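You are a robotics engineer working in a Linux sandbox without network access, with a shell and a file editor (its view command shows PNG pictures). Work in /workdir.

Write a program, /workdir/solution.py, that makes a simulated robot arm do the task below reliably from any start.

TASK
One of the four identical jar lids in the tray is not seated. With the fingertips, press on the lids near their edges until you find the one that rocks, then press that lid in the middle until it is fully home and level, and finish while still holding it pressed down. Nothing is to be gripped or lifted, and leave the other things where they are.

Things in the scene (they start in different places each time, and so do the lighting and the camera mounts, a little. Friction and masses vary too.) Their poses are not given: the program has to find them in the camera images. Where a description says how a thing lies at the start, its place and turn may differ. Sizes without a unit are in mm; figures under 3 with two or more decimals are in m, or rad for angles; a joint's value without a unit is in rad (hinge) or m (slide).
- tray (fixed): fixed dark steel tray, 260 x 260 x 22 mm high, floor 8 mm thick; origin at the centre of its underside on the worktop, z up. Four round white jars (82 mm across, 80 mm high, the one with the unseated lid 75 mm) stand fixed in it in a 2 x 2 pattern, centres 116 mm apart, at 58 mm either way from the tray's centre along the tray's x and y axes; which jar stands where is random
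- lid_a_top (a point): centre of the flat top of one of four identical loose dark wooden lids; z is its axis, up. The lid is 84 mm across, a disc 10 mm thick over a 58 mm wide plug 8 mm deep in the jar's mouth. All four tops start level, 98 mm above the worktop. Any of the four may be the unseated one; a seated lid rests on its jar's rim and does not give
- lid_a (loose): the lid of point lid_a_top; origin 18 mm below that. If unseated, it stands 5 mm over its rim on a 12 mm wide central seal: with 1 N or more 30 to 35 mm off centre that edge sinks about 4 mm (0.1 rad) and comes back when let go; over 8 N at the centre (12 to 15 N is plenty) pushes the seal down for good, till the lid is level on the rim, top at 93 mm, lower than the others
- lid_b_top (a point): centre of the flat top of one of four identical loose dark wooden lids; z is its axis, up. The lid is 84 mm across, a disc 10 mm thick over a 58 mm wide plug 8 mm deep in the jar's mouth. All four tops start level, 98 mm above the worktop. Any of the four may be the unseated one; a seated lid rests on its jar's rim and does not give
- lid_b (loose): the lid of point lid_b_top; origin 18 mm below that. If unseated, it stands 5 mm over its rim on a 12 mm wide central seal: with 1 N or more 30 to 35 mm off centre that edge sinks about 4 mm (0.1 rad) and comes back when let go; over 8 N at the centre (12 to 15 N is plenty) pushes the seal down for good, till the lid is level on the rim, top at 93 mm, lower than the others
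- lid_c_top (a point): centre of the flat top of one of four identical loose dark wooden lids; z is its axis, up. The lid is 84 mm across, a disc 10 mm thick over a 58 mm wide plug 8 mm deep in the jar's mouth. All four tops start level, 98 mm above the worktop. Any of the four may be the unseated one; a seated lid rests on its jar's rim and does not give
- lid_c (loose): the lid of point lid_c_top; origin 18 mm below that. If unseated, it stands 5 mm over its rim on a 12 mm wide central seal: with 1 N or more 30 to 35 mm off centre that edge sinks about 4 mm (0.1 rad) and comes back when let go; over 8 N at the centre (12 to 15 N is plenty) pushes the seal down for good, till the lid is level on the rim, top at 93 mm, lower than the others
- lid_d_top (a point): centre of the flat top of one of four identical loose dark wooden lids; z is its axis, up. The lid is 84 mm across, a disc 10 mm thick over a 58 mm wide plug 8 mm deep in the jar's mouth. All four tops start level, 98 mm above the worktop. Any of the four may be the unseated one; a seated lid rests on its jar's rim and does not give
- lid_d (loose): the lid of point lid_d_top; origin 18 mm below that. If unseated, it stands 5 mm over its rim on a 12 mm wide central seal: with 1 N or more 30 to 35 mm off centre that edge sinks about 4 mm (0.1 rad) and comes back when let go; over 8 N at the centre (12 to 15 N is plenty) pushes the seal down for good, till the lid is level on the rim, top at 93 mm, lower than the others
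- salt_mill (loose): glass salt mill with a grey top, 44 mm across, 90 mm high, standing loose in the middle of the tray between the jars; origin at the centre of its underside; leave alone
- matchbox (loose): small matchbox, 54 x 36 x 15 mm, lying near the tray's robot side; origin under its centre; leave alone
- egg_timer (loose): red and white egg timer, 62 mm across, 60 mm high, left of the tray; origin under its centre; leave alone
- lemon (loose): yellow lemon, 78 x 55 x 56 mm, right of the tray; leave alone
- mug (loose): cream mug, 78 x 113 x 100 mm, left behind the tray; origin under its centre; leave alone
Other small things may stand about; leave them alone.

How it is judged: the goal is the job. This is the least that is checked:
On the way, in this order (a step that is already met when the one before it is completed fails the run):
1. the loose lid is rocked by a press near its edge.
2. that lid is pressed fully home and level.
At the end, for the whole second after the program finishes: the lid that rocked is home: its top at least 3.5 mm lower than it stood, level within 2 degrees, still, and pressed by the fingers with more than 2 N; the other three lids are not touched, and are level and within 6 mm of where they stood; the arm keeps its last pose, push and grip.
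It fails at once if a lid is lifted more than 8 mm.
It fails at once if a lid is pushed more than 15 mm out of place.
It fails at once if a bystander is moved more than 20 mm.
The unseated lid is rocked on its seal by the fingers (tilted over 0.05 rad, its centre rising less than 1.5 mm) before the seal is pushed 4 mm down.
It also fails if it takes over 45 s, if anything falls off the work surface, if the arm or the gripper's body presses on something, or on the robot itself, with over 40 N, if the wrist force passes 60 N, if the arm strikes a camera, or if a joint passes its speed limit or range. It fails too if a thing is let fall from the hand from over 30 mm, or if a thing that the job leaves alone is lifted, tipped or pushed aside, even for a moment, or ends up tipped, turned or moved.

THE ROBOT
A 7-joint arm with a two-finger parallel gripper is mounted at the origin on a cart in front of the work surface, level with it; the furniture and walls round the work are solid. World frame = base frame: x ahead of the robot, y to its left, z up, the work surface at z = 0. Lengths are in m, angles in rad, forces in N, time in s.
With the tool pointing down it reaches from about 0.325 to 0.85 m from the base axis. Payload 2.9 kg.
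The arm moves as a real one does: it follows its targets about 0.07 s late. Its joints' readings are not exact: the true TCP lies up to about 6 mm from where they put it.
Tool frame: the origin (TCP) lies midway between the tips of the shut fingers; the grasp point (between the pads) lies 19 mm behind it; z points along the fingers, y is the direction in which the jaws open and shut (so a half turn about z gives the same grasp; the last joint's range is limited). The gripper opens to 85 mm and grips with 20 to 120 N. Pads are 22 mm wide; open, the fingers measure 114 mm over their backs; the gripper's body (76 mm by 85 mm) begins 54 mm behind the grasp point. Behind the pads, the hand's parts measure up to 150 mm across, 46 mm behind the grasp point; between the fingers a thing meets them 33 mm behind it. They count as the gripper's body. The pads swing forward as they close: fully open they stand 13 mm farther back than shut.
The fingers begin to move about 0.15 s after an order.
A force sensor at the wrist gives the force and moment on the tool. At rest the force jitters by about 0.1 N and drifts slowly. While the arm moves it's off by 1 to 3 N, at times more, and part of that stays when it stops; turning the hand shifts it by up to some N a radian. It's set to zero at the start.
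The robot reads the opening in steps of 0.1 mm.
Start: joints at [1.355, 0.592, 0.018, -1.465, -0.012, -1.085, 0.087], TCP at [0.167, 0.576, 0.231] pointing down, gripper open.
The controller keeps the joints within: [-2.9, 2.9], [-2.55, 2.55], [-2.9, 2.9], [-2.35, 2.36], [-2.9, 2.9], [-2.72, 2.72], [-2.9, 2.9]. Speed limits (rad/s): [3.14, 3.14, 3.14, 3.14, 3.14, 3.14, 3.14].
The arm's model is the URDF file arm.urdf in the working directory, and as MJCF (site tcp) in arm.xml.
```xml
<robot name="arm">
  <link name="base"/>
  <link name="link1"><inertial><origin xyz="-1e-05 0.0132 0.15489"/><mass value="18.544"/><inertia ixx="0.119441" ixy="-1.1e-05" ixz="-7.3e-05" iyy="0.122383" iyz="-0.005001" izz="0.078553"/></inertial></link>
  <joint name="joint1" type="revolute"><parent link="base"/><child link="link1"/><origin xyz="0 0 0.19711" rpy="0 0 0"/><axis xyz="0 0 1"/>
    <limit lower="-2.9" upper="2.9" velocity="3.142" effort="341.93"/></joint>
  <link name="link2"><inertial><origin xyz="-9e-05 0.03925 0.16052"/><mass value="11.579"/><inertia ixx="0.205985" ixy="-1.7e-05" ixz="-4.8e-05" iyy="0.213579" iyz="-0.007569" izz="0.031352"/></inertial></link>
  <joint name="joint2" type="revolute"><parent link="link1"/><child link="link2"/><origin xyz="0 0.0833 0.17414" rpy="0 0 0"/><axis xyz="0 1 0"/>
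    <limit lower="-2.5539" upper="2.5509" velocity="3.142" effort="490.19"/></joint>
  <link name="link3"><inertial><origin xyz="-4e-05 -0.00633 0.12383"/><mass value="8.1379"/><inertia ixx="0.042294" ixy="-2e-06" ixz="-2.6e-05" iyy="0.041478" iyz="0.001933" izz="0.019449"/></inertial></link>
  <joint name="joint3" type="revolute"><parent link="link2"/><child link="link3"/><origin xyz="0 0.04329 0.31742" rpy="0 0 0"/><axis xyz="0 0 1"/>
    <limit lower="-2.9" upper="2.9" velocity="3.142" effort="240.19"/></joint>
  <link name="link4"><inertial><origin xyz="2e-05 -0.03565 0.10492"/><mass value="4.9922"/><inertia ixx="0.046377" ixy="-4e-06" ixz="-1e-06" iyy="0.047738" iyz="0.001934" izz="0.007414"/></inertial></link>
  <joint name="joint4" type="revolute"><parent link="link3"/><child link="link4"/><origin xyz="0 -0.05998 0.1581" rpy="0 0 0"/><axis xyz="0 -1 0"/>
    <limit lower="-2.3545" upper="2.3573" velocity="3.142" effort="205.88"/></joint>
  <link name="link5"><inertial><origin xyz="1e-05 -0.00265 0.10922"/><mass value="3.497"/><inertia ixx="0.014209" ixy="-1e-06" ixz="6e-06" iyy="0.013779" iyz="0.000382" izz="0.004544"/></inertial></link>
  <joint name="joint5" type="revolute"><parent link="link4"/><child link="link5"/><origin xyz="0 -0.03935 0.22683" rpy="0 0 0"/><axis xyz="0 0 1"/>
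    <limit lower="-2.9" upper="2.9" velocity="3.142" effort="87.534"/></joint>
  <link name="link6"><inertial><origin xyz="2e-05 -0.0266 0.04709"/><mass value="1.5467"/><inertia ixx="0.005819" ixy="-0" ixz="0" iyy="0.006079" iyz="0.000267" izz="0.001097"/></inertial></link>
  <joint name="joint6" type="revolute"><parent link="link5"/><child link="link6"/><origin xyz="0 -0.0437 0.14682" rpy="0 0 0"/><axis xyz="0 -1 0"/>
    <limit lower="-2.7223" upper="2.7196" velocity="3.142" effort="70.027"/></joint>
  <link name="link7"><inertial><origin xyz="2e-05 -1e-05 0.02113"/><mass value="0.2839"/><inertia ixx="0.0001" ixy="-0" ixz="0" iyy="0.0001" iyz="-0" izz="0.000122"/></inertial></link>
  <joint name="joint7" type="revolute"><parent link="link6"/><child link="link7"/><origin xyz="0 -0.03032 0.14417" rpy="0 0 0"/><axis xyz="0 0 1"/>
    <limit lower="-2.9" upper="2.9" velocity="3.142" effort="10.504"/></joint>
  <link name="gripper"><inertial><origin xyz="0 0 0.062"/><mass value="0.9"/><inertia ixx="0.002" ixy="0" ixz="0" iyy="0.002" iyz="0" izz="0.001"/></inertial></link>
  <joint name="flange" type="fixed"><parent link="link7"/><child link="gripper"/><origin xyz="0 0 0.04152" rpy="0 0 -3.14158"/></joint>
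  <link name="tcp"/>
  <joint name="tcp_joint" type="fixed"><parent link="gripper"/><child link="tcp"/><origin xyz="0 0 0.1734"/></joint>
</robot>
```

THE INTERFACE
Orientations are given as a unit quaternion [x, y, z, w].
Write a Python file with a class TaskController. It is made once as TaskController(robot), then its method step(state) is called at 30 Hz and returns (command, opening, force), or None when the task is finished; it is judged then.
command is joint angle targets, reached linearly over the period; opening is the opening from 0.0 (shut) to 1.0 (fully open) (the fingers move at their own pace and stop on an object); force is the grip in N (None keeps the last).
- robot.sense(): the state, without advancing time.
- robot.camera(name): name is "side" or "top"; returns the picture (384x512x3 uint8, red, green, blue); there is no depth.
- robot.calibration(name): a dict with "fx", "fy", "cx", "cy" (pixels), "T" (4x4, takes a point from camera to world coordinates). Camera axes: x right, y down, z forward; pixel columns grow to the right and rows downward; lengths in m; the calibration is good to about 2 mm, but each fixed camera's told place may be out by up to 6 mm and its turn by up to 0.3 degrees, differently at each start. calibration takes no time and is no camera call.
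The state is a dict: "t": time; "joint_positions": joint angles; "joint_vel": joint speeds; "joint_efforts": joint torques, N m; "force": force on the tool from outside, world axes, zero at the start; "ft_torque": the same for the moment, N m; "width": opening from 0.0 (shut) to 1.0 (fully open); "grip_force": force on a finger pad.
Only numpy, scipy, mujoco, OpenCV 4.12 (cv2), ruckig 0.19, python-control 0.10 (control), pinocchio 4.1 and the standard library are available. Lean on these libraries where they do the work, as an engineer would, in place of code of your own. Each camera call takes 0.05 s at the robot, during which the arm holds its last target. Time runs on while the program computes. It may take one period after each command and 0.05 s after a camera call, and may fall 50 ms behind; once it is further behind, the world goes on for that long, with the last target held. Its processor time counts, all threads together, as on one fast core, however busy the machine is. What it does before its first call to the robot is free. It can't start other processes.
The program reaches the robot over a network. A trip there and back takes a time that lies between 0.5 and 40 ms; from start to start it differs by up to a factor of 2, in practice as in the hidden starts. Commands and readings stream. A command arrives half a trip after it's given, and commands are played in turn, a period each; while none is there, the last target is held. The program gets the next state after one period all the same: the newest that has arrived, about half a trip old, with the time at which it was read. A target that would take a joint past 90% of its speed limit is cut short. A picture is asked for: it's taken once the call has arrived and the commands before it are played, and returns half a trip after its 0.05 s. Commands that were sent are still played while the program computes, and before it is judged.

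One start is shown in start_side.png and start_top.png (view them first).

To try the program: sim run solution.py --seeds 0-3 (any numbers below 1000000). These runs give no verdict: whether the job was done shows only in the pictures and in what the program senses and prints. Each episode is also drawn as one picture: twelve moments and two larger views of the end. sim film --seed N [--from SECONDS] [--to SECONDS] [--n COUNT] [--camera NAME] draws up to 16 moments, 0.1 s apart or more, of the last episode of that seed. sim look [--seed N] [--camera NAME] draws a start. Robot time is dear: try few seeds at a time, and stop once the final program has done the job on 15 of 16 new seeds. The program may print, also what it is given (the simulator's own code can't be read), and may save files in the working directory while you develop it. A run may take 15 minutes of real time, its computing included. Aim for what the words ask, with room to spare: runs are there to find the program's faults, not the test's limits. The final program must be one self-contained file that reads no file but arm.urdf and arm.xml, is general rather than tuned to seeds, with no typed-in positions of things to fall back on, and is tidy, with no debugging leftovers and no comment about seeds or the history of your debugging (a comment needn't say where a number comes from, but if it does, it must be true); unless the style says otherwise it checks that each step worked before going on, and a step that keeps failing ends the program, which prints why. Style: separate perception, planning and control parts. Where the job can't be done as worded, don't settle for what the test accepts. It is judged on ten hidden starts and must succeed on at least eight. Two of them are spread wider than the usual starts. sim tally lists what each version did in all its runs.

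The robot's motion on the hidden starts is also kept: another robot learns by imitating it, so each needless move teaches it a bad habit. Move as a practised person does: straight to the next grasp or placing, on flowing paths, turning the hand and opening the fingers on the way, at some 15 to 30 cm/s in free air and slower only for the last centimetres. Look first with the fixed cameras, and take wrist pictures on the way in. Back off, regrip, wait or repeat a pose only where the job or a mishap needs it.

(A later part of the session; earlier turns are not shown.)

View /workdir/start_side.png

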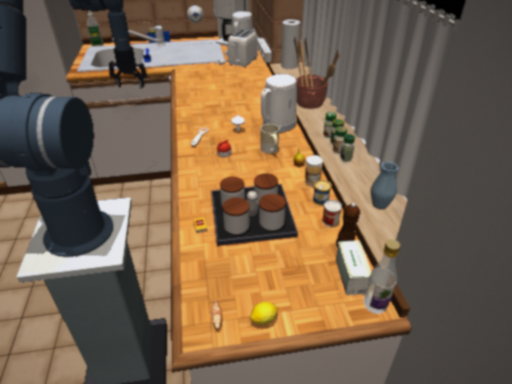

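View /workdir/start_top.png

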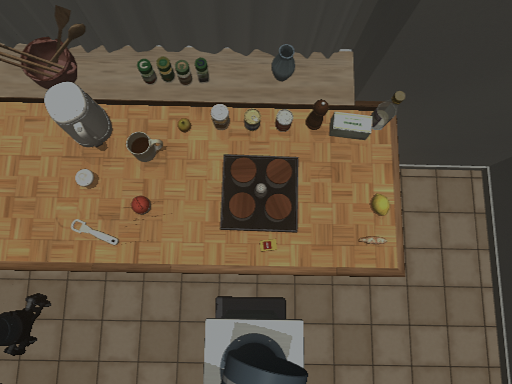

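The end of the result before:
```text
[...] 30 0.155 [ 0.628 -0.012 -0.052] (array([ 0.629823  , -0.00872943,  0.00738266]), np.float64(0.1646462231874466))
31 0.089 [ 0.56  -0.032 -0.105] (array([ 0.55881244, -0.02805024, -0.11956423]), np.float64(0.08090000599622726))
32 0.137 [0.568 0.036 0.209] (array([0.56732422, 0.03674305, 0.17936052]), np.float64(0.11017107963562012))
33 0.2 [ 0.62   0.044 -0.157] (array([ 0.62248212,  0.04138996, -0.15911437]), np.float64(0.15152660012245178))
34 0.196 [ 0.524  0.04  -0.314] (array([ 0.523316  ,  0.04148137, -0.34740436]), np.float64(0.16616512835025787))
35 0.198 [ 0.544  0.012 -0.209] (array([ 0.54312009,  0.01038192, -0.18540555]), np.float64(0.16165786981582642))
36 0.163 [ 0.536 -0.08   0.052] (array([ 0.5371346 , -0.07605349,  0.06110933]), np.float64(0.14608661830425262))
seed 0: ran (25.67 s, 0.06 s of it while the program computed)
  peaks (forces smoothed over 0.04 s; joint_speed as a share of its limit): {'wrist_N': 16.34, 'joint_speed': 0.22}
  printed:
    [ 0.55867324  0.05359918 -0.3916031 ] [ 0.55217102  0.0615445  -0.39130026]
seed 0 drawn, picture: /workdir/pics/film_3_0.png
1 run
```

```bash
cd /workdir; cat > t2.py <<'E'
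import pickle,glob,numpy as np,cv2
np.set_printoptions(precision=2,suppress=True,linewidth=200)
log,pics=pickle.load(open(sorted(glob.glob('exp_*.pkl'))[-1],'rb'))
for i,(tag,st,q,p,m) in enumerate(log):
    if (tag[:2] in('ho','go','wa','up') and i%5) or (tag[:2]=='do' and m[2]>0.106 and i%5): continue
    print(tag,'%.2f'%st['t'],p*1e3,(m-p)*1e3,'z %.2f'%(m[2]*1e3),st['force'],st['ft_torque']*10,'%.2f'%st['width'])
o=[cv2.resize(d['side'][0][110:230,190:310,::-1],None,fx=4,fy=4,interpolation=cv2.INTER_CUBIC) for _,_,d in pics[1:]]
cv2.imwrite('z.png',np.vstack([np.hstack(o[:3]),np.hstack(o[3:6])]))
E
python t2.py
```

View /workdir/z.png

View /workdir/pics/film_3_0.png

```text
hold 0.00 [167.48 576.05 231.24] [-2.35 -4.32 -8.47] z 222.77 [0. 0. 0.] [-0.02 -0.02 -0.04] 1.00
hold 0.35 [167.48 576.05 231.24] [-2.34 -4.2  -8.28] z 222.96 [-0.14  0.08  0.21] [-0.08 -0.02  0.01] 0.99
go0 0.52 [167.48 576.04 231.24] [-2.38 -4.16 -8.14] z 223.10 [-0.18 -0.09 -0.24] [ 0.1   0.14 -0.03] 0.73
go0 0.68 [168.35 575.02 231.  ] [-2.7  -0.8  -3.34] z 227.66 [-0.6  0.5  0.5] [0.24 0.04 0.01] 0.44
go0 0.85 [172.4  570.25 229.9 ] [-6.57  4.84  1.01] z 230.91 [-0.32  0.12  0.31] [ 0.1   0.31 -0.06] 0.13
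go0 1.02 [181.38 559.68 227.47] [-8.25 11.28  3.9 ] z 231.37 [0.25 0.82 0.41] [ 0.39  0.13 -0.04] 0.00
go0 1.18 [196.19 542.23 223.45] [-10.77  12.75   3.27] z 226.72 [-0.06  0.3   0.33] [0.26 0.31 0.03] 0.00
go0 1.35 [217.09 517.61 217.78] [-13.96  16.76   4.32] z 222.10 [-0.56  0.95 -0.6 ] [0.15 0.19 0.06] 0.00
go0 1.52 [243.72 486.26 210.56] [-17.4   21.1    5.75] z 216.31 [0.24 1.23 0.23] [ 0.14  0.19 -0.  ] 0.00
go0 1.68 [275.25 449.12 202.  ] [-20.38  24.81   6.99] z 208.99 [-0.35  0.27  0.17] [0.11 0.19 0.07] 0.00
go0 1.85 [310.49 407.61 192.44] [-22.55  27.52   7.98] z 200.42 [ 0.74 -0.01 -0.05] [0.02 0.05 0.11] 0.00
go0 2.02 [348.   363.44 182.27] [-23.79  29.03   8.59] z 190.86 [ 0.27 -0.02  0.43] [-0.02  0.12 -0.06] 0.00
go0 2.18 [386.16 318.49 171.91] [-23.68  29.55  10.28] z 182.20 [-0.57  0.08 -0.35] [-0.29 -0.01 -0.01] 0.00
go0 2.35 [423.34 274.7  161.82] [-21.26  29.92  14.85] z 176.68 [ 0.69 -0.07  0.18] [-0.27 -0.11  0.04] 0.00
go0 2.52 [457.95 233.94 152.44] [-23.79  24.13  11.63] z 164.06 [-0.28 -0.89 -0.11] [-0.49  0.04 -0.09] 0.00
go0 2.68 [488.58 197.86 144.12] [-22.28  20.07   9.96] z 154.08 [ 0.63 -0.46 -0.38] [-0.37 -0.29 -0.03] 0.00
go0 2.85 [514.12 167.79 137.2 ] [-18.25  16.5    8.89] z 146.09 [ 0.92 -1.5   0.72] [-0.48 -0.16 -0.06] 0.00
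go0 3.02 [533.81 144.6  131.85] [-12.33  12.88   7.65] z 139.51 [ 0.2  -2.13  1.  ] [-0.53 -0.17 -0.07] 0.00
go0 3.18 [547.42 128.57 128.16] [-6.65  8.86  6.27] z 134.43 [ 0.68 -1.2   0.28] [-0.67 -0.29 -0.04] 0.00
go0 3.35 [555.31 119.27 126.02] [-3.88  4.86  2.25] z 128.27 [ 0.48 -1.45  0.3 ] [-0.42 -0.17 -0.04] 0.00
go0 3.52 [558.56 115.44 125.14] [-1.61  1.84  0.32] z 125.46 [ 0.58 -0.42 -0.02] [-0.35 -0.17 -0.05] 0.00
go0 3.68 [559.07 114.84 125.  ] [-0.06  0.44  0.19] z 125.19 [ 0.46 -0.61  0.16] [-0.35 -0.09 -0.13] 0.00
wait0 3.85 [559.07 114.84 125.  ] [0.02 0.42 0.3 ] z 125.30 [ 0.34 -0.56  0.11] [-0.2  -0.02 -0.04] 0.00
wait0 4.02 [559.07 114.84 125.  ] [0.05 0.43 0.35] z 125.35 [ 0.2  -0.44  0.19] [-0.24 -0.02 -0.12] 0.00
down0 4.31 [559.07 114.84 124.33] [0.1  0.4  1.05] z 125.39 [ 0.42 -0.54 -0.01] [-0.26 -0.02 -0.08] 0.00
down0 4.47 [559.07 114.84 122.67] [-0.71  0.19  0.91] z 123.58 [ 0.52 -0.35 -0.08] [-0.31 -0.06 -0.06] 0.00
down0 4.64 [559.07 114.84 121.  ] [-1.15 -0.78  1.07] z 122.07 [ 0.5  -0.87  0.26] [-0.42 -0.14 -0.09] 0.00
down0 4.81 [559.07 114.84 119.33] [-0.66 -0.59  1.68] z 121.01 [-0.01 -1.02  0.21] [-0.33  0.12 -0.04] 0.00
down0 4.97 [559.07 114.84 117.67] [1.44 0.12 2.04] z 119.71 [ 0.34 -0.75  0.07] [-0.24  0.06 -0.05] 0.00
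down0 5.14 [559.07 114.84 116.  ] [2.46 0.42 2.26] z 118.26 [ 0.42 -0.56  0.04] [-0.07 -0.34 -0.12] 0.00
down0 5.31 [559.07 114.84 114.33] [ 0.7  -0.35  1.37] z 115.71 [ 0.47 -0.8   0.02] [-0.28 -0.02 -0.16] 0.00
down0 5.47 [559.07 114.84 112.67] [ 0.47 -0.42  1.22] z 113.88 [ 0.39 -0.63  0.45] [-0.25 -0.06  0.01] 0.00
down0 5.64 [559.07 114.84 111.  ] [ 0.28 -0.43  1.12] z 112.12 [ 0.28 -0.6   0.22] [-0.31 -0.07 -0.16] 0.00
down0 5.81 [559.07 114.84 109.33] [ 0.22 -0.45  1.09] z 110.42 [ 0.59 -0.46  0.24] [-0.21 -0.02 -0.21] 0.00
down0 5.97 [559.07 114.84 107.67] [ 0.18 -0.41  1.05] z 108.71 [ 0.6  -0.74  0.49] [-0.23 -0.09 -0.08] 0.00
down0 6.14 [559.07 114.84 106.  ] [ 0.15 -0.41  1.04] z 107.04 [ 0.4  -0.45  0.24] [-0.17 -0.07 -0.12] 0.00
down0 6.28 [559.07 114.84 104.67] [ 0.12 -0.39  1.03] z 105.69 [ 0.43 -0.57  0.23] [-0.28 -0.18 -0.04] 0.00
down0 6.31 [559.07 114.84 104.33] [ 0.14 -0.4   1.03] z 105.37 [ 0.32 -0.37  0.08] [-0.08 -0.03 -0.06] 0.00
down0 6.34 [559.07 114.84 104.  ] [ 0.15 -0.6   1.06] z 105.06 [ 0.57 -0.44  0.26] [-0.1  -0.15 -0.1 ] 0.00
down0 6.38 [559.07 114.84 103.67] [ 0.13 -0.89  1.1 ] z 104.77 [ 0.72 -0.48  0.22] [-0.22 -0.06 -0.09] 0.00
down0 6.41 [559.07 114.84 103.33] [ 0.19 -1.15  1.16] z 104.49 [ 0.64 -0.75  0.32] [-0.41 -0.14 -0.11] 0.00
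down0 6.44 [559.07 114.84 103.  ] [ 0.17 -1.19  1.16] z 104.16 [ 0.49 -0.69  0.3 ] [-0.5  -0.13 -0.17] 0.00
down0 6.47 [559.07 114.84 102.67] [ 0.16 -1.04  1.16] z 103.82 [ 0.34 -0.37  0.51] [-0.19 -0.08 -0.08] 0.00
down0 6.51 [559.07 114.84 102.33] [ 0.13 -0.91  1.13] z 103.46 [ 0.11 -0.52  0.36] [-0.18 -0.11 -0.  ] 0.00
down0 6.54 [559.07 114.84 102.  ] [ 0.15 -0.94  1.13] z 103.13 [ 0.33 -0.55  0.41] [-0.12 -0.13  0.01] 0.00
down0 6.58 [559.07 114.84 101.67] [ 0.16 -1.04  1.16] z 102.82 [ 0.31 -0.65  0.36] [-0.24 -0.17 -0.07] 0.00
down0 6.61 [559.07 114.84 101.33] [ 0.17 -1.12  1.15] z 102.48 [ 0.46 -0.65  0.29] [-0.35 -0.14 -0.09] 0.00
down0 6.64 [559.07 114.84 101.  ] [ 0.15 -1.1   1.14] z 102.14 [ 0.52 -0.66  0.53] [-0.3  -0.13 -0.06] 0.00
down0 6.67 [559.07 114.84 100.67] [ 0.12 -0.94  1.12] z 101.79 [ 0.43 -0.38  0.56] [-0.13 -0.    0.04] 0.00
down0 6.71 [559.07 114.84 100.33] [ 0.14 -0.9   1.14] z 101.47 [ 0.56 -0.26  0.38] [-0.04 -0.08 -0.  ] 0.00
down0 6.74 [559.07 114.84 100.  ] [ 0.14 -0.98  1.13] z 101.13 [ 0.42 -0.37  0.41] [-0.15 -0.03 -0.06] 0.00
down0 6.78 [559.07 114.84  99.67] [ 0.16 -1.06  1.14] z 100.81 [ 0.35 -0.63  0.34] [-0.21 -0.08 -0.07] 0.00
down0 6.81 [559.07 114.84  99.33] [ 0.12 -1.06  1.14] z 100.47 [ 0.41 -0.71  0.3 ] [-0.32 -0.   -0.04] 0.00
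down0 6.84 [559.07 114.84  99.  ] [ 0.13 -0.97  1.12] z 100.12 [ 0.37 -0.45  0.29] [-0.31  0.1  -0.04] 0.00
down0 6.88 [559.07 114.84  98.67] [ 0.12 -0.92  1.12] z 99.79 [ 0.35 -0.37  0.34] [ 0.01  0.02 -0.  ] 0.00
down0 6.91 [559.07 114.84  98.33] [ 0.12 -0.92  1.12] z 99.46 [ 0.15 -0.19  0.51] [-0.06 -0.04 -0.04] 0.00
down0 6.94 [559.07 114.84  98.  ] [ 0.11 -0.99  1.12] z 99.12 [ 0.34 -0.38  0.42] [-0.2   0.02 -0.17] 0.00
down0 6.97 [559.07 114.84  97.67] [ 0.12 -1.01  1.12] z 98.79 [ 0.33 -0.46  0.52] [-0.17  0.06 -0.07] 0.00
down0 7.01 [559.07 114.84  97.33] [ 0.1  -0.96  1.12] z 98.46 [ 0.28 -0.59  0.47] [-0.27 -0.01 -0.06] 0.00
down0 7.04 [559.07 114.84  97.  ] [ 0.09 -0.91  1.11] z 98.11 [ 0.32 -0.5   0.43] [-0.17 -0.05 -0.09] 0.00
down0 7.08 [559.07 114.84  96.67] [ 0.11 -0.91  1.12] z 97.78 [ 0.31 -0.44  0.37] [-0.08 -0.08  0.03] 0.00
down0 7.11 [559.07 114.84  96.33] [ 0.11 -0.94  1.12] z 97.45 [ 0.17 -0.29  0.45] [-0.22  0.08  0.  ] 0.00
down0 7.14 [559.07 114.84  96.  ] [ 0.11 -0.96  1.12] z 97.12 [ 0.3  -0.38  0.66] [-0.19 -0.09 -0.05] 0.00
down0 7.17 [559.07 114.84  95.67] [ 0.11 -0.94  1.12] z 96.78 [ 0.23 -0.3   0.45] [-0.23 -0.03  0.01] 0.00
down0 7.21 [559.07 114.84  95.33] [ 0.08 -0.92  1.1 ] z 96.44 [ 0.29 -0.33  0.45] [-0.19 -0.09 -0.1 ] 0.00
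down0 7.24 [559.07 114.84  95.  ] [ 0.09 -0.87  1.1 ] z 96.10 [ 0.59 -0.23  0.17] [-0.23 -0.08 -0.01] 0.00
down0 7.28 [559.07 114.84  94.67] [ 0.09 -0.9   1.11] z 95.77 [ 0.54 -0.43  0.15] [-0.22 -0.07 -0.04] 0.00
down0 7.31 [559.07 114.84  94.33] [ 0.1  -0.91  1.11] z 95.44 [ 0.63 -0.55  0.21] [-0.29 -0.11 -0.11] 0.00
down0 7.34 [559.07 114.84  94.  ] [ 0.08 -0.92  1.11] z 95.11 [ 0.68 -0.76  0.26] [-0.28 -0.04 -0.01] 0.00
stay0 7.38 [559.07 114.84  94.  ] [ 0.09 -0.91  0.79] z 94.79 [ 0.41 -0.49  4.62] [-0.02  0.35 -0.13] 0.00
stay0 7.41 [559.07 114.84  94.  ] [ 0.18 -0.93  0.74] z 94.74 [-1.32 -0.43  7.1 ] [ 0.13  4.16 -0.03] 0.00
stay0 7.44 [559.07 114.84  94.  ] [ 0.17 -0.93  0.69] z 94.69 [-1.45 -0.14  8.79] [ 0.98  4.1  -0.03] -0.00
stay0 7.47 [559.07 114.84  94.  ] [ 0.22 -0.93  0.63] z 94.63 [-1.53 -0.48 10.88] [-0.01  4.96 -0.09] 0.00
stay0 7.51 [559.07 114.84  94.  ] [ 0.21 -0.96  0.63] z 94.63 [-1.58 -0.03 10.66] [ 1.07  4.84 -0.07] -0.00
stay0 7.54 [559.07 114.84  94.  ] [ 0.21 -0.95  0.66] z 94.66 [-1.44  0.13  9.94] [ 1.03  4.71 -0.02] -0.00
stay0 7.58 [559.07 114.84  94.  ] [ 0.21 -0.94  0.65] z 94.65 [-1.45 -0.41 10.44] [ 0.2   4.68 -0.03] -0.00
stay0 7.61 [559.07 114.84  94.  ] [ 0.22 -0.96  0.64] z 94.64 [-1.47 -0.25 10.5 ] [ 0.66  4.78 -0.03] -0.00
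up0 7.64 [559.07 114.84  94.08] [ 0.23 -0.94  0.56] z 94.65 [-1.45  0.01 10.32] [ 1.16  4.8  -0.02] -0.00
up0 7.93 [559.07 114.84 103.84] [ 0.22 -0.94 -9.2 ] z 94.64 [-1.33 -0.18 10.31] [0.68 4.68 0.02] -0.00
up0 8.10 [559.07 114.84 121.22] [ -5.01  -2.39 -21.84] z 99.38 [ 0.06 -0.49 -0.79] [-0.34  0.27 -0.  ] 0.00
go1 8.27 [559.1  114.83 125.  ] [-0.79 -1.66 -3.  ] z 122.00 [ 0.98 -0.42  1.63] [-0.12 -0.43 -0.07] 0.00
go1 8.43 [562.9  113.26 125.  ] [-3.52  0.26  0.37] z 125.37 [-0.35 -0.87 -0.27] [-0.28  0.36 -0.19] 0.00
go1 8.60 [574.68 108.4  125.  ] [-6.99  7.11  5.35] z 130.35 [ 0.29 -0.12  0.62] [ 0.3   0.25 -0.12] 0.00
go1 8.77 [588.29 102.78 125.  ] [-7.42  5.36  2.7 ] z 127.70 [ 1.25 -0.65  0.03] [-0.28 -0.05 -0.05] 0.00
go1 8.93 [595.45  99.82 125.  ] [-3.34  0.76 -0.79] z 124.21 [ 0.07 -0.9   0.35] [-0.52 -0.46 -0.12] 0.00
wait1 9.10 [596.04  99.58 125.  ] [ 0.2  -1.13 -0.58] z 124.42 [ 0.26 -0.84  0.3 ] [-0.42 -0.06  0.03] 0.00
wait1 9.27 [596.04  99.58 125.  ] [ 0.02 -1.15 -0.62] z 124.38 [ 0.34 -0.86  0.41] [-0.44  0.01 -0.07] 0.00
wait1 9.43 [596.04  99.58 125.  ] [ 0.06 -1.05 -0.59] z 124.41 [ 0.37 -0.71  0.4 ] [-0.31  0.05  0.04] 0.00
down1 9.60 [596.04  99.58 123.67] [-0.2   0.39  0.46] z 124.12 [ 0.47 -0.62  0.5 ] [-0.08  0.01 -0.14] 0.00
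down1 9.77 [596.04  99.58 122.  ] [-0.15  0.34  2.16] z 124.16 [ 0.17 -0.79  0.39] [-0.34 -0.02 -0.14] 0.00
down1 9.93 [596.04  99.58 120.33] [-0.12  0.26  3.82] z 124.16 [ 0.13 -0.91  0.59] [-0.45  0.02 -0.15] 0.00
down1 10.10 [596.04  99.58 118.67] [1.06 0.6  2.75] z 121.41 [ 0.81 -0.57  0.56] [-0.17 -0.32 -0.03] 0.00
down1 10.27 [596.04  99.58 117.  ] [1.61 0.79 2.09] z 119.09 [ 0.65 -0.67  0.4 ] [-0.41 -0.27 -0.07] 0.00
down1 10.43 [596.04  99.58 115.33] [0.2  0.53 1.23] z 116.56 [ 0.57 -0.63  0.39] [-0.38 -0.03 -0.14] 0.00
down1 10.60 [596.04  99.58 113.67] [0.1  0.54 1.11] z 114.77 [ 0.66 -0.57  0.56] [-0.25 -0.27 -0.12] 0.00
down1 10.77 [596.04  99.58 112.  ] [-0.04  0.56  0.97] z 112.97 [ 0.26 -0.59  0.69] [-0.25  0.01 -0.05] 0.00
down1 10.93 [596.04  99.58 110.33] [-0.08  0.59  0.92] z 111.26 [ 0.5  -0.67  0.29] [-0.23 -0.01 -0.05] 0.00
down1 11.10 [596.04  99.58 108.67] [-0.14  0.6   0.9 ] z 109.56 [ 0.42 -0.86  0.23] [-0.3  -0.11 -0.15] 0.00
down1 11.27 [596.04  99.58 107.  ] [-0.13  0.6   0.89] z 107.89 [ 0.16 -0.64  0.31] [-0.36  0.01 -0.07] 0.00
down1 11.43 [596.04  99.58 105.33] [-0.15  0.63  0.87] z 106.20 [ 0.36 -0.59  0.01] [-0.35 -0.07 -0.19] 0.00
down1 11.47 [596.04  99.58 105.  ] [-0.15  0.64  0.87] z 105.87 [ 0.22 -0.66 -0.04] [-0.3  -0.11 -0.13] 0.00
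down1 11.50 [596.04  99.58 104.67] [-0.16  0.64  0.88] z 105.55 [ 0.26 -0.57 -0.12] [-0.32 -0.06  0.07] 0.00
down1 11.53 [596.04  99.58 104.33] [-0.14  0.64  0.88] z 105.21 [ 0.25 -0.66  0.36] [-0.25  0.03 -0.14] 0.00
down1 11.57 [596.04  99.58 104.  ] [-0.15  0.64  0.88] z 104.88 [ 0.32 -0.45  0.26] [-0.2   0.05 -0.07] 0.00
down1 11.60 [596.04  99.58 103.67] [-0.14  0.63  0.89] z 104.56 [ 0.26 -0.53  0.35] [-0.28 -0.03  0.01] 0.00
down1 11.63 [596.04  99.58 103.33] [-0.16  0.66  0.87] z 104.20 [ 0.27 -0.68  0.66] [-0.13 -0.13 -0.07] 0.00
down1 11.67 [596.04  99.58 103.  ] [-0.15  0.68  0.88] z 103.88 [ 0.31 -0.74  0.47] [-0.2  -0.09 -0.11] 0.00
down1 11.70 [596.04  99.58 102.67] [-0.17  0.68  0.87] z 103.53 [ 0.37 -0.69  0.34] [-0.37 -0.21 -0.05] 0.00
down1 11.73 [596.04  99.58 102.33] [-0.15  0.68  0.88] z 103.21 [ 0.78 -0.73  0.4 ] [-0.25 -0.24 -0.08] 0.00
down1 11.77 [596.04  99.58 102.  ] [-0.16  0.66  0.87] z 102.87 [ 0.45 -0.79  0.38] [-0.24 -0.05 -0.07] 0.00
down1 11.80 [596.04  99.58 101.67] [-0.17  0.68  0.87] z 102.54 [ 0.62 -0.54  0.46] [-0.19 -0.12 -0.11] 0.00
down1 11.83 [596.04  99.58 101.33] [-0.17  0.7   0.87] z 102.20 [ 0.46 -0.66  0.24] [-0.22 -0.11 -0.11] 0.00
down1 11.87 [596.04  99.58 101.  ] [-0.16  0.68  0.88] z 101.88 [ 0.31 -0.71  0.3 ] [-0.29 -0.07 -0.08] 0.00
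down1 11.90 [596.04  99.58 100.67] [-0.16  0.64  0.87] z 101.54 [ 0.71 -0.55  0.16] [-0.17 -0.06 -0.01] 0.00
down1 11.93 [596.04  99.58 100.33] [-0.06  0.43  0.92] z 101.25 [ 1.01 -0.8   0.35] [-0.32 -0.16 -0.09] 0.00
down1 11.97 [596.04  99.58 100.  ] [0.02 0.3  0.95] z 100.95 [ 0.79 -0.57  0.18] [-0.3  -0.15 -0.13] 0.00
down1 12.00 [596.04  99.58  99.67] [0.05 0.26 0.98] z 100.64 [ 0.75 -0.75  0.21] [-0.37 -0.18 -0.11] 0.00
down1 12.03 [596.04  99.58  99.33] [0.04 0.26 0.97] z 100.30 [ 0.61 -0.89  0.16] [-0.4  -0.12 -0.13] 0.00
down1 12.07 [596.04  99.58  99.  ] [0.02 0.3  0.95] z 99.95 [ 0.78 -0.74  0.23] [-0.39 -0.16 -0.07] 0.00
down1 12.10 [596.04  99.58  98.67] [0.01 0.32 0.94] z 99.61 [ 0.57 -0.64  0.12] [-0.24 -0.17 -0.08] 0.00
down1 12.13 [596.04  99.58  98.33] [0.01 0.31 0.94] z 99.27 [ 0.59 -0.61  0.23] [-0.23 -0.08 -0.11] 0.00
down1 12.17 [596.04  99.58  98.  ] [0.03 0.29 0.96] z 98.96 [ 0.58 -0.66  0.19] [-0.28 -0.1  -0.13] 0.00
down1 12.20 [596.04  99.58  97.67] [0.02 0.3  0.96] z 98.63 [ 0.66 -0.71  0.41] [-0.4  -0.1  -0.06] 0.00
down1 12.23 [596.04  99.58  97.33] [0.   0.3  0.95] z 98.28 [ 0.55 -0.48  0.37] [-0.18 -0.08 -0.01] 0.00
down1 12.27 [596.04  99.58  97.  ] [0.01 0.34 0.95] z 97.95 [ 0.29 -0.51  0.33] [-0.31 -0.04 -0.  ] 0.00
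down1 12.30 [596.04  99.58  96.67] [0.01 0.36 0.94] z 97.61 [ 0.28 -0.33  0.19] [-0.28 -0.03 -0.12] 0.00
down1 12.33 [596.04  99.58  96.33] [0.01 0.35 0.95] z 97.28 [ 0.49 -0.26  0.56] [-0.17 -0.01  0.03] 0.00
down1 12.37 [596.04  99.58  96.  ] [-0.    0.32  0.93] z 96.93 [ 0.44 -0.35  0.34] [-0.19 -0.09 -0.03] 0.00
down1 12.40 [596.04  99.58  95.67] [0.01 0.33 0.96] z 96.62 [ 0.11 -0.39  0.39] [-0.18  0.01 -0.01] 0.00
down1 12.43 [596.04  99.58  95.33] [0.   0.34 0.94] z 96.28 [ 0.24 -0.35  0.49] [-0.31 -0.1  -0.09] 0.00
down1 12.47 [596.04  99.58  95.  ] [0.   0.37 0.94] z 95.94 [ 0.3  -0.2   0.45] [-0.19 -0.01  0.  ] 0.00
down1 12.50 [596.04  99.58  94.67] [-0.01  0.36  0.94] z 95.60 [ 0.61 -0.34  0.41] [-0.29 -0.15 -0.14] 0.00
down1 12.53 [596.04  99.58  94.33] [0.   0.38 0.95] z 95.28 [ 0.54 -0.14  0.51] [-0.22 -0.12 -0.14] 0.00
down1 12.57 [596.04  99.58  94.  ] [-0.01  0.35  0.95] z 94.95 [ 0.55 -0.16  0.38] [-0.24 -0.22 -0.06] 0.00
down1 12.60 [596.04  99.58  93.67] [-0.01  0.35  0.94] z 94.60 [ 0.73 -0.32  0.56] [-0.14 -0.17 -0.07] 0.00
down1 12.63 [596.04  99.58  93.33] [-0.07  0.39  0.94] z 94.27 [ 0.07 -0.2   1.02] [ 0.08  0.62 -0.14] 0.00
down1 12.67 [596.04  99.58  93.  ] [-0.14  0.4   0.93] z 93.93 [-0.16 -0.41  0.82] [ 0.19  0.95 -0.05] 0.00
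down1 12.70 [596.04  99.58  92.67] [-0.17  0.44  0.93] z 93.60 [-0.03 -0.32  0.93] [ 0.29  1.05 -0.02] 0.00
down1 12.73 [596.04  99.58  92.33] [-0.19  0.43  0.93] z 93.26 [-0.3  -0.2   1.13] [ 0.52  1.42 -0.08] 0.00
down1 12.77 [596.04  99.58  92.  ] [-0.19  0.42  0.93] z 92.93 [-0.29 -0.07  1.22] [ 0.61  1.55 -0.  ] 0.00
down1 12.80 [596.04  99.58  91.67] [-0.19  0.43  0.95] z 92.61 [-0.31  0.17  1.27] [ 0.72  1.57 -0.09] 0.00
< truncated lines 142-144 >
...0.9 ] z 91.57 [-1.01  0.28  1.88] [ 1.18  3.09 -0.05] 0.00
stay1 12.93 [596.04  99.58  90.67] [-0.36  0.56  0.61] z 91.28 [-1.81  0.63  5.03] [ 2.28  4.5  -0.05] -0.00
stay1 12.97 [596.04  99.58  90.67] [-0.28  0.57  0.49] z 91.16 [-2.49  0.8   7.33] [ 2.88  6.16 -0.1 ] -0.00
stay1 13.00 [596.04  99.58  90.67] [-0.26  0.6   0.39] z 91.06 [-3.    0.92  8.9 ] [3.01 7.12 0.01] -0.00
stay1 13.03 [596.04  99.58  90.67] [-0.25  0.62  0.32] z 90.98 [-3.26  1.11 10.4 ] [ 3.19  7.63 -0.19] -0.00
stay1 13.07 [596.04  99.58  90.67] [-0.26  0.61  0.31] z 90.97 [-3.15  1.29 10.2 ] [ 3.56  7.56 -0.08] -0.00
stay1 13.10 [596.04  99.58  90.67] [-0.25  0.59  0.34] z 91.00 [-3.26  1.28  9.55] [ 3.57  7.62 -0.15] -0.00
stay1 13.13 [596.04  99.58  90.67] [-0.25  0.58  0.34] z 91.01 [-3.34  1.21  9.98] [ 3.37  7.66 -0.03] -0.00
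stay1 13.17 [596.04  99.58  90.67] [-0.26  0.62  0.32] z 90.98 [-3.29  1.27 10.16] [ 3.18  7.62 -0.03] -0.00
up1 13.39 [596.04  99.58  92.66] [-0.26  0.59 -1.66] z 91.00 [-3.19  1.17 10.  ] [ 3.37  7.57 -0.  ] -0.00
up1 13.56 [596.04  99.58 109.97] [ -0.29   0.63 -18.9 ] z 91.08 [-1.85  0.8   7.  ] [ 2.57  4.91 -0.05] -0.00
up1 13.72 [596.04  99.58 124.34] [ -6.4   -1.42 -17.75] z 106.59 [-1.06 -0.45 -0.24] [-0.35  0.5  -0.1 ] 0.00
go2 13.89 [595.33  97.85 125.  ] [2.26 0.77 1.25] z 126.25 [ 0.87 -0.53  1.69] [-0.2  -0.42  0.01] 0.00
go2 14.06 [586.75  77.07 125.  ] [ 9.81 19.53  0.79] z 125.79 [2.39 2.56 1.15] [ 1.69 -1.66 -0.03] 0.00
go2 14.22 [570.47  37.63 125.  ] [ 9.72 27.1  -0.47] z 124.53 [ 0.79  0.34 -0.03] [ 0.15 -0.15 -0.04] 0.00
go2 14.39 [556.35   3.46 125.  ] [ 7.52 19.15  1.48] z 126.48 [ 0.48 -1.73  0.5 ] [-0.8   0.07 -0.11] 0.00
go2 14.56 [551.8   -7.57 125.  ] [1.33 1.98 2.07] z 127.07 [ 0.11 -1.98  0.28] [-1.27  0.24 -0.  ] 0.00
wait2 14.72 [551.77  -7.64 125.  ] [ 0.08 -1.15  1.05] z 126.05 [ 0.25 -0.34  0.03] [ 0.13 -0.02 -0.11] 0.00
wait2 14.89 [551.77  -7.64 125.  ] [ 0.69 -1.25  1.11] z 126.11 [ 0.42 -0.62  0.19] [-0.16 -0.09 -0.21] 0.00
down2 15.18 [551.77  -7.64 124.67] [-0.2  -1.56  1.01] z 125.67 [ 0.14 -0.78  0.43] [-0.46  0.05 -0.01] 0.00
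down2 15.35 [551.77  -7.64 123.  ] [ 0.64 -1.44  2.67] z 125.67 [ 0.39 -1.04  0.11] [-0.35  0.09  0.04] 0.00
down2 15.52 [551.77  -7.64 121.33] [ 1.11 -1.33  3.96] z 125.30 [-0.15 -1.19  0.29] [-0.62  0.22 -0.12] 0.00
down2 15.68 [551.77  -7.64 119.67] [ 0.81 -0.89  3.35] z 123.02 [ 1.02 -0.64  0.11] [-0.37 -0.1  -0.07] 0.00
down2 15.85 [551.77  -7.64 118.  ] [-0.04 -0.88  1.5 ] z 119.50 [ 0.35 -0.48  0.33] [-0.16  0.08 -0.09] 0.00
down2 16.02 [551.77  -7.64 116.33] [-0.1  -0.85  1.18] z 117.51 [ 0.3  -0.41  0.43] [-0.12 -0.08 -0.06] 0.00
down2 16.18 [551.77  -7.64 114.67] [-0.09 -0.82  1.19] z 115.85 [ 0.39 -0.56  0.43] [-0.25 -0.14 -0.1 ] 0.00
down2 16.35 [551.77  -7.64 113.  ] [-0.09 -0.52  1.08] z 114.08 [ 0.21 -0.8   0.61] [-0.36  0.01 -0.15] 0.00
down2 16.52 [551.77  -7.64 111.33] [-0.01 -0.01  0.96] z 112.29 [ 0.43 -0.49  0.49] [-0.41 -0.1  -0.06] 0.00
down2 16.68 [551.77  -7.64 109.67] [-0.03  0.07  0.94] z 110.61 [ 0.21 -0.47  0.31] [-0.36 -0.21 -0.07] 0.00
down2 16.85 [551.77  -7.64 108.  ] [-0.03  0.12  0.94] z 108.94 [ 0.51 -0.53  0.47] [-0.27 -0.12 -0.02] 0.00
down2 17.02 [551.77  -7.64 106.33] [-0.02  0.18  0.94] z 107.27 [ 0.53 -0.75  0.41] [-0.35 -0.05 -0.12] 0.00
down2 17.15 [551.77  -7.64 105.  ] [-0.06  0.24  0.92] z 105.92 [ 0.32 -0.56  0.62] [-0.22 -0.12 -0.15] 0.00
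down2 17.18 [551.77  -7.64 104.67] [-0.05  0.22  0.92] z 105.59 [ 0.35 -0.57  0.4 ] [-0.29 -0.14 -0.08] 0.00
down2 17.22 [551.77  -7.64 104.33] [-0.04  0.19  0.93] z 105.26 [ 0.49 -0.66  0.37] [-0.24 -0.12 -0.02] 0.00
down2 17.25 [551.77  -7.64 104.  ] [-0.04  0.2   0.92] z 104.92 [ 0.23 -0.66  0.49] [-0.29  0.05 -0.08] 0.00
down2 17.28 [551.77  -7.64 103.67] [-0.04  0.22  0.92] z 104.58 [ 0.48 -0.58  0.38] [-0.26 -0.1  -0.16] 0.00
down2 17.32 [551.77  -7.64 103.33] [-0.05  0.26  0.91] z 104.24 [ 0.46 -0.68  0.39] [-0.22 -0.11 -0.09] 0.00
down2 17.35 [551.77  -7.64 103.  ] [-0.05  0.24  0.92] z 103.92 [ 0.5  -0.76  0.17] [-0.35 -0.14 -0.18] 0.00
down2 17.38 [551.77  -7.64 102.67] [-0.06  0.24  0.91] z 103.58 [ 0.58 -0.9   0.32] [-0.37  0.   -0.24] 0.00
down2 17.42 [551.77  -7.64 102.33] [-0.08  0.25  0.9 ] z 103.23 [ 0.39 -0.86  0.08] [-0.32 -0.04 -0.08] 0.00
down2 17.45 [551.77  -7.64 102.  ] [-0.08  0.25  0.9 ] z 102.90 [ 0.3  -0.92  0.25] [-0.5  -0.05 -0.03] 0.00
down2 17.48 [551.77  -7.64 101.67] [-0.06  0.28  0.91] z 102.57 [ 0.47 -0.86  0.04] [-0.35 -0.03 -0.11] 0.00
down2 17.52 [551.77  -7.64 101.33] [-0.08  0.27  0.9 ] z 102.23 [ 0.39 -0.81  0.04] [-0.45 -0.07 -0.08] 0.00
down2 17.55 [551.77  -7.64 101.  ] [-0.08  0.28  0.9 ] z 101.90 [ 0.41 -0.79 -0.01] [-0.47  0.03 -0.06] 0.00
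down2 17.58 [551.77  -7.64 100.67] [-0.07  0.27  0.91] z 101.57 [ 0.32 -0.84  0.03] [-0.34 -0.1  -0.14] 0.00
down2 17.62 [551.77  -7.64 100.33] [-0.07  0.28  0.91] z 101.24 [ 0.35 -0.72 -0.04] [-0.4  -0.09 -0.07] 0.00
down2 17.65 [551.77  -7.64 100.  ] [-0.07  0.29  0.89] z 100.89 [ 0.29 -0.78 -0.14] [-0.32 -0.01 -0.02] 0.00
down2 17.68 [551.77  -7.64  99.67] [-0.06  0.31  0.9 ] z 100.56 [-0.02 -0.66  0.09] [-0.42  0.03 -0.1 ] 0.00
down2 17.72 [551.77  -7.64  99.33] [-0.08  0.3   0.9 ] z 100.23 [-0.07 -0.42  0.08] [-0.34 -0.05 -0.09] 0.00
down2 17.75 [551.77  -7.64  99.  ] [-0.08  0.31  0.89] z 99.89 [ 0.15 -0.63  0.12] [-0.38  0.19 -0.02] 0.00
down2 17.78 [551.77  -7.64  98.67] [-0.08  0.31  0.9 ] z 99.56 [ 0.16 -0.62  0.22] [-0.26  0.09 -0.05] 0.00
down2 17.82 [551.77  -7.64  98.33] [-0.08  0.31  0.9 ] z 99.23 [ 0.19 -0.63  0.33] [-0.29 -0.06  0.02] 0.00
down2 17.85 [551.77  -7.64  98.  ] [-0.08  0.33  0.89] z 98.89 [ 0.31 -0.31  0.05] [-0.26 -0.02 -0.04] 0.00
down2 17.88 [551.77  -7.64  97.67] [-0.07  0.34  0.89] z 98.56 [ 0.3  -0.22  0.09] [-0.04  0.06 -0.07] 0.00
down2 17.92 [551.77  -7.64  97.33] [-0.04  0.16  0.92] z 98.26 [ 0.39 -0.31  0.22] [-0.33  0.02 -0.03] 0.00
down2 17.95 [551.77  -7.64  97.  ] [ 0.02 -0.02  0.96] z 97.96 [ 0.43 -0.31  0.48] [-0.3  -0.04 -0.15] 0.00
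down2 17.98 [551.77  -7.64  96.67] [ 0.07 -0.03  1.  ] z 97.67 [ 0.26 -0.82  0.48] [-0.53 -0.09 -0.05] 0.00
down2 18.02 [551.77  -7.64  96.33] [0.05 0.28 0.98] z 97.31 [ 0.18 -0.51  0.27] [-0.27 -0.   -0.05] 0.00
down2 18.05 [551.77  -7.64  96.  ] [0.08 0.61 0.97] z 96.97 [ 0.59 -0.37  0.59] [-0.16 -0.07 -0.14] 0.00
down2 18.08 [551.77  -7.64  95.67] [0.08 0.76 0.96] z 96.62 [ 0.73 -0.18  0.37] [-0.   -0.15 -0.13] 0.00
down2 18.12 [551.77  -7.64  95.33] [0.06 0.7  0.98] z 96.32 [ 0.65 -0.37  0.46] [-0.13 -0.09 -0.09] 0.00
down2 18.15 [551.77  -7.64  95.  ] [0.08 0.65 1.  ] z 96.00 [ 0.54 -0.62  0.43] [-0.4  -0.13 -0.14] 0.00
down2 18.18 [551.77  -7.64  94.67] [0.05 0.62 0.98] z 95.65 [ 0.52 -0.8   0.21] [-0.3  -0.07 -0.09] 0.00
down2 18.22 [551.77  -7.64  94.33] [0.05 0.7  0.97] z 95.30 [ 0.34 -0.83  0.31] [-0.31 -0.05 -0.06] 0.00
down2 18.25 [551.77  -7.64  94.  ] [0.05 0.76 0.97] z 94.97 [ 0.19 -0.65  1.31] [-0.49  0.09 -0.06] 0.00
stay2 18.28 [551.77  -7.64  94.  ] [0.06 0.73 0.89] z 94.89 [-1.78  0.63  7.98] [2.41 5.5  0.01] 0.00
stay2 18.32 [551.77  -7.64  94.  ] [0.07 0.69 0.87] z 94.87 [-1.8   1.07 11.  ] [ 3.93  4.5  -0.07] 0.00
stay2 18.35 [551.77  -7.64  94.  ] [0.08 0.73 0.82] z 94.82 [-3.2   0.93 15.93] [ 3.12  7.92 -0.1 ] 0.00
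stay2 18.38 [551.77  -7.64  94.  ] [0.08 0.7  0.82] z 94.82 [-3.11  1.7  15.97] [ 4.52  7.99 -0.06] 0.00
stay2 18.42 [551.77  -7.64  94.  ] [0.09 0.7  0.83] z 94.83 [-3.08  1.5  15.26] [ 4.69  7.39 -0.09] 0.00
stay2 18.45 [551.77  -7.64  94.  ] [0.07 0.72 0.81] z 94.81 [-3.3  1.1 16. ] [ 3.7   7.85 -0.02] 0.00
stay2 18.48 [551.77  -7.64  94.  ] [0.08 0.71 0.81] z 94.81 [-3.18  1.31 15.53] [ 4.36  7.62 -0.05] 0.00
stay2 18.52 [551.77  -7.64  94.  ] [0.07 0.7  0.82] z 94.82 [-3.14  1.45 15.73] [ 4.53  7.61 -0.02] 0.00
up2 18.81 [551.77  -7.64 100.51] [ 0.1   0.72 -5.68] z 94.83 [-3.11  1.36 15.82] [4.31 7.62 0.04] 0.00
up2 18.98 [551.77  -7.64 118.49] [ -2.75   0.53 -21.8 ] z 96.69 [ 0.47 -0.7  -1.82] [-0.36 -0.44 -0.08] 0.00
up2 19.14 [551.77  -7.64 125.  ] [-3.13 -0.04 -7.06] z 117.94 [ 0.09 -1.05  1.35] [-0.34 -0.15 -0.13] 0.00
go3 19.31 [549.39  -6.66 125.  ] [ 2.78 -0.83  0.31] z 125.31 [-0.05 -0.65  0.17] [-0.25  0.28  0.01] 0.00
go3 19.48 [538.96  -2.35 125.  ] [10.76 -3.94  0.5 ] z 125.50 [ 1.72 -0.85  0.38] [-0.34 -1.34 -0.09] 0.00
go3 19.64 [524.97   3.42 125.  ] [ 8.17 -4.22 -0.03] z 124.97 [ 0.48 -0.08  0.34] [-0.15 -0.21 -0.08] 0.00
go3 19.81 [516.11   7.08 125.  ] [ 4.5  -1.92  1.36] z 126.36 [ 0.19 -0.61  0.27] [-0.15  0.06 -0.06] 0.00
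wait3 19.98 [514.8    7.62 125.  ] [ 0.3  -0.08  1.11] z 126.11 [ 0.17 -0.62  0.53] [-0.13  0.08 -0.09] 0.00
wait3 20.14 [514.8    7.62 125.  ] [0.28 0.35 0.88] z 125.88 [ 0.43 -0.51  0.59] [-0.02  0.04 -0.09] 0.00
wait3 20.31 [514.8    7.62 125.  ] [0.39 0.37 0.84] z 125.84 [ 0.52 -0.28  0.48] [-0.21 -0.11 -0.09] 0.00
down3 20.48 [514.8    7.62 124.  ] [0.44 0.38 1.82] z 125.82 [ 0.53 -0.53  0.46] [-0.16 -0.05 -0.05] 0.00
down3 20.64 [514.8    7.62 122.33] [1.76 0.53 3.48] z 125.82 [ 0.77 -0.75  0.23] [-0.17 -0.05 -0.04] 0.00
down3 20.81 [514.8    7.62 120.67] [1.45 0.52 3.95] z 124.61 [ 0.18 -0.6   0.65] [-0.12  0.01 -0.03] 0.00
down3 20.98 [514.8    7.62 119.  ] [0.33 0.45 1.8 ] z 120.80 [ 0.63 -0.66  0.16] [-0.13  0.01 -0.06] 0.00
down3 21.14 [514.8    7.62 117.33] [0.03 0.45 1.06] z 118.39 [ 0.4  -0.35  0.54] [-0.07 -0.08 -0.14] 0.00
down3 21.31 [514.8    7.62 115.67] [0.04 0.49 1.05] z 116.71 [ 0.19 -0.36  0.36] [-0.13  0.01 -0.06] 0.00
down3 21.48 [514.8    7.62 114.  ] [-0.01  0.51  1.  ] z 115.00 [ 0.38 -0.34  0.55] [-0.09 -0.03 -0.07] 0.00
down3 21.64 [514.8    7.62 112.33] [-0.03  0.53  0.98] z 113.31 [ 0.54 -0.22  0.15] [-0.17 -0.08 -0.11] 0.00
down3 21.81 [514.8    7.62 110.67] [-0.01  0.56  0.98] z 111.65 [ 0.66 -0.26  0.29] [-0.23 -0.09 -0.02] 0.00
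down3 21.98 [514.8    7.62 109.  ] [-0.05  0.6   0.96] z 109.96 [ 0.37 -0.42  0.65] [-0.25 -0.07 -0.08] 0.00
down3 22.14 [514.8    7.62 107.33] [-0.04  0.62  0.95] z 108.29 [ 0.64 -0.41  0.39] [-0.3  -0.13 -0.03] 0.00
down3 22.31 [514.8    7.62 105.67] [-0.08  0.66  0.93] z 106.60 [ 0.51 -0.37  0.41] [-0.19 -0.02 -0.05] 0.00
down3 22.38 [514.8    7.62 105.  ] [-0.07  0.68  0.94] z 105.94 [ 0.56 -0.15  0.48] [-0.2  -0.05  0.  ] 0.00
down3 22.41 [514.8    7.62 104.67] [-0.07  0.68  0.94] z 105.61 [ 0.55 -0.35  0.42] [-0.14 -0.15 -0.15] 0.00
down3 22.44 [514.8    7.62 104.33] [-0.1   0.68  0.93] z 105.27 [ 0.49 -0.27  0.35] [-0.21 -0.09  0.01] 0.00
down3 22.48 [514.8    7.62 104.  ] [-0.08  0.67  0.94] z 104.94 [ 0.61 -0.43  0.4 ] [-0.2  -0.08 -0.11] 0.00
down3 22.51 [514.8    7.62 103.67] [-0.09  0.7   0.92] z 104.58 [ 0.47 -0.3   0.53] [-0.06 -0.01 -0.11] 0.00
down3 22.54 [514.8    7.62 103.33] [-0.07  0.69  0.93] z 104.27 [ 0.57 -0.48  0.38] [-0.16 -0.03 -0.01] 0.00
down3 22.57 [514.8    7.62 103.  ] [-0.07  0.71  0.93] z 103.93 [ 0.38 -0.39  0.57] [-0.1  -0.13 -0.01] 0.00
down3 22.61 [514.8    7.62 102.67] [-0.08  0.7   0.92] z 103.59 [ 0.15 -0.55  0.5 ] [-0.33 -0.16 -0.04] 0.00
down3 22.64 [514.8    7.62 102.33] [-0.1   0.71  0.92] z 103.26 [ 0.29 -0.65  0.35] [-0.27 -0.03 -0.05] 0.00
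down3 22.68 [514.8    7.62 102.  ] [-0.1   0.73  0.91] z 102.91 [ 0.46 -0.82  0.28] [-0.2  -0.02 -0.08] 0.00
down3 22.71 [514.8    7.62 101.67] [-0.09  0.74  0.93] z 102.60 [ 0.75 -0.52  0.34] [-0.29 -0.04 -0.08] 0.00
down3 22.74 [514.8    7.62 101.33] [-0.1   0.76  0.92] z 102.25 [ 0.52 -0.61  0.51] [-0.25 -0.07 -0.11] 0.00
down3 22.77 [514.8    7.62 101.  ] [-0.1   0.74  0.92] z 101.92 [ 0.56 -0.65  0.23] [-0.26 -0.13 -0.03] 0.00
down3 22.81 [514.8    7.62 100.67] [-0.1   0.74  0.92] z 101.58 [ 0.46 -0.42  0.3 ] [-0.11  0.04 -0.15] 0.00
down3 22.84 [514.8    7.62 100.33] [-0.11  0.75  0.91] z 101.25 [ 0.74 -0.32  0.31] [-0.14 -0.03  0.  ] 0.00
down3 22.88 [514.8    7.62 100.  ] [-0.1   0.75  0.91] z 100.91 [ 0.58 -0.11  0.43] [-0.16 -0.04 -0.03] 0.00
down3 22.91 [514.8    7.62  99.67] [-0.1   0.78  0.92] z 100.58 [ 0.42 -0.25  0.62] [-0.15 -0.13 -0.11] 0.00
down3 22.94 [514.8    7.62  99.33] [-0.11  0.79  0.91] z 100.24 [ 0.44 -0.25  0.55] [-0.21 -0.12 -0.05] 0.00
down3 22.98 [514.8    7.62  99.  ] [-0.12  0.79  0.91] z 99.91 [ 0.39 -0.46  0.37] [-0.2  -0.12 -0.2 ] 0.00
down3 23.01 [514.8    7.62  98.67] [-0.14  0.79  0.9 ] z 99.57 [ 0.29 -0.42  0.62] [-0.31 -0.17 -0.04] 0.00
down3 23.04 [514.8    7.62  98.33] [-0.13  0.79  0.9 ] z 99.23 [ 0.47 -0.74  0.58] [-0.39  0.03 -0.15] 0.00
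down3 23.07 [514.8    7.62  98.  ] [-0.13  0.81  0.9 ] z 98.90 [ 0.44 -0.89  0.71] [-0.33 -0.02 -0.06] 0.00
down3 23.11 [514.8    7.62  97.67] [-0.12  0.8   0.91] z 98.57 [ 0.4  -0.69  0.61] [-0.3  -0.08 -0.07] 0.00
down3 23.14 [514.8    7.62  97.33] [-0.1   0.72  0.92] z 98.26 [ 0.41 -0.46  0.45] [-0.1  -0.02 -0.04] 0.00
down3 23.18 [514.8    7.62  97.  ] [-0.03  0.51  0.96] z 97.96 [ 0.2  -0.56  0.28] [-0.3  -0.04 -0.17] 0.00
down3 23.21 [514.8    7.62  96.67] [0.05 0.42 1.  ] z 97.67 [ 0.37 -0.46  0.46] [-0.29 -0.12  0.02] 0.00
down3 23.24 [514.8    7.62  96.33] [0.05 0.42 1.  ] z 97.33 [ 0.22 -0.61  0.58] [-0.23 -0.07 -0.11] 0.00
down3 23.27 [514.8    7.62  96.  ] [0.03 0.43 0.98] z 96.98 [ 0.26 -0.44  0.33] [-0.29  0.02 -0.09] 0.00
down3 23.31 [514.8    7.62  95.67] [0.02 0.46 0.98] z 96.64 [ 0.28 -0.29  0.44] [-0.13 -0.09 -0.06] 0.00
down3 23.34 [514.8    7.62  95.33] [0.02 0.46 0.99] z 96.32 [ 0.55 -0.43  0.38] [-0.2  -0.11 -0.19] 0.00
down3 23.38 [514.8    7.62  95.  ] [0.01 0.43 0.99] z 95.99 [ 0.41 -0.4   0.37] [-0.24 -0.1  -0.04] 0.00
down3 23.41 [514.8    7.62  94.67] [0.01 0.43 0.98] z 95.65 [ 0.38 -0.54  0.46] [-0.3  -0.08 -0.13] 0.00
down3 23.44 [514.8    7.62  94.33] [0.01 0.45 0.98] z 95.31 [ 0.31 -0.29  0.36] [-0.15 -0.03 -0.02] 0.00
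stay3 23.48 [514.8    7.62  94.33] [0.06 0.44 0.72] z 95.05 [-0.42 -0.15  7.47] [ 0.95  1.95 -0.05] 0.00
stay3 23.51 [514.8    7.62  94.33] [0.12 0.42 0.67] z 95.01 [-1.24  0.52  9.03] [ 1.77  3.85 -0.04] -0.00
stay3 23.54 [514.8    7.62  94.33] [0.18 0.41 0.62] z 94.96 [-1.58  0.42 12.32] [ 1.49  4.73 -0.1 ] -0.00
stay3 23.57 [514.8    7.62  94.33] [0.25 0.38 0.56] z 94.89 [-1.68  0.26 14.36] [1.58 5.22 0.01] -0.00
stay3 23.61 [514.8    7.62  94.33] [0.23 0.37 0.57] z 94.90 [-1.6   0.63 13.36] [ 2.59  4.96 -0.04] -0.00
stay3 23.64 [514.8    7.62  94.33] [0.22 0.4  0.59] z 94.92 [-1.74  0.25 13.09] [ 1.85  4.83 -0.01] -0.00
stay3 23.68 [514.8    7.62  94.33] [0.22 0.4  0.57] z 94.91 [-1.87 -0.03 13.67] [ 1.4   5.15 -0.02] -0.00
stay3 23.71 [514.8    7.62  94.33] [0.23 0.37 0.57] z 94.91 [-1.8   0.41 13.47] [ 2.26  5.08 -0.02] -0.00
up3 23.93 [514.8    7.62  96.11] [ 0.24  0.4  -1.2 ] z 94.91 [-1.67  0.3  13.28] [ 2.01  5.17 -0.05] -0.00
up3 24.10 [514.8    7.62 111.58] [  0.16   0.42 -16.55] z 95.03 [-0.18 -0.19  7.05] [ 0.76  2.27 -0.1 ] -0.00
up3 24.27 [514.8    7.62 124.41] [ -6.74  -0.67 -15.01] z 109.40 [-0.18 -0.81  0.34] [-0.44  0.78 -0.08] 0.00
```

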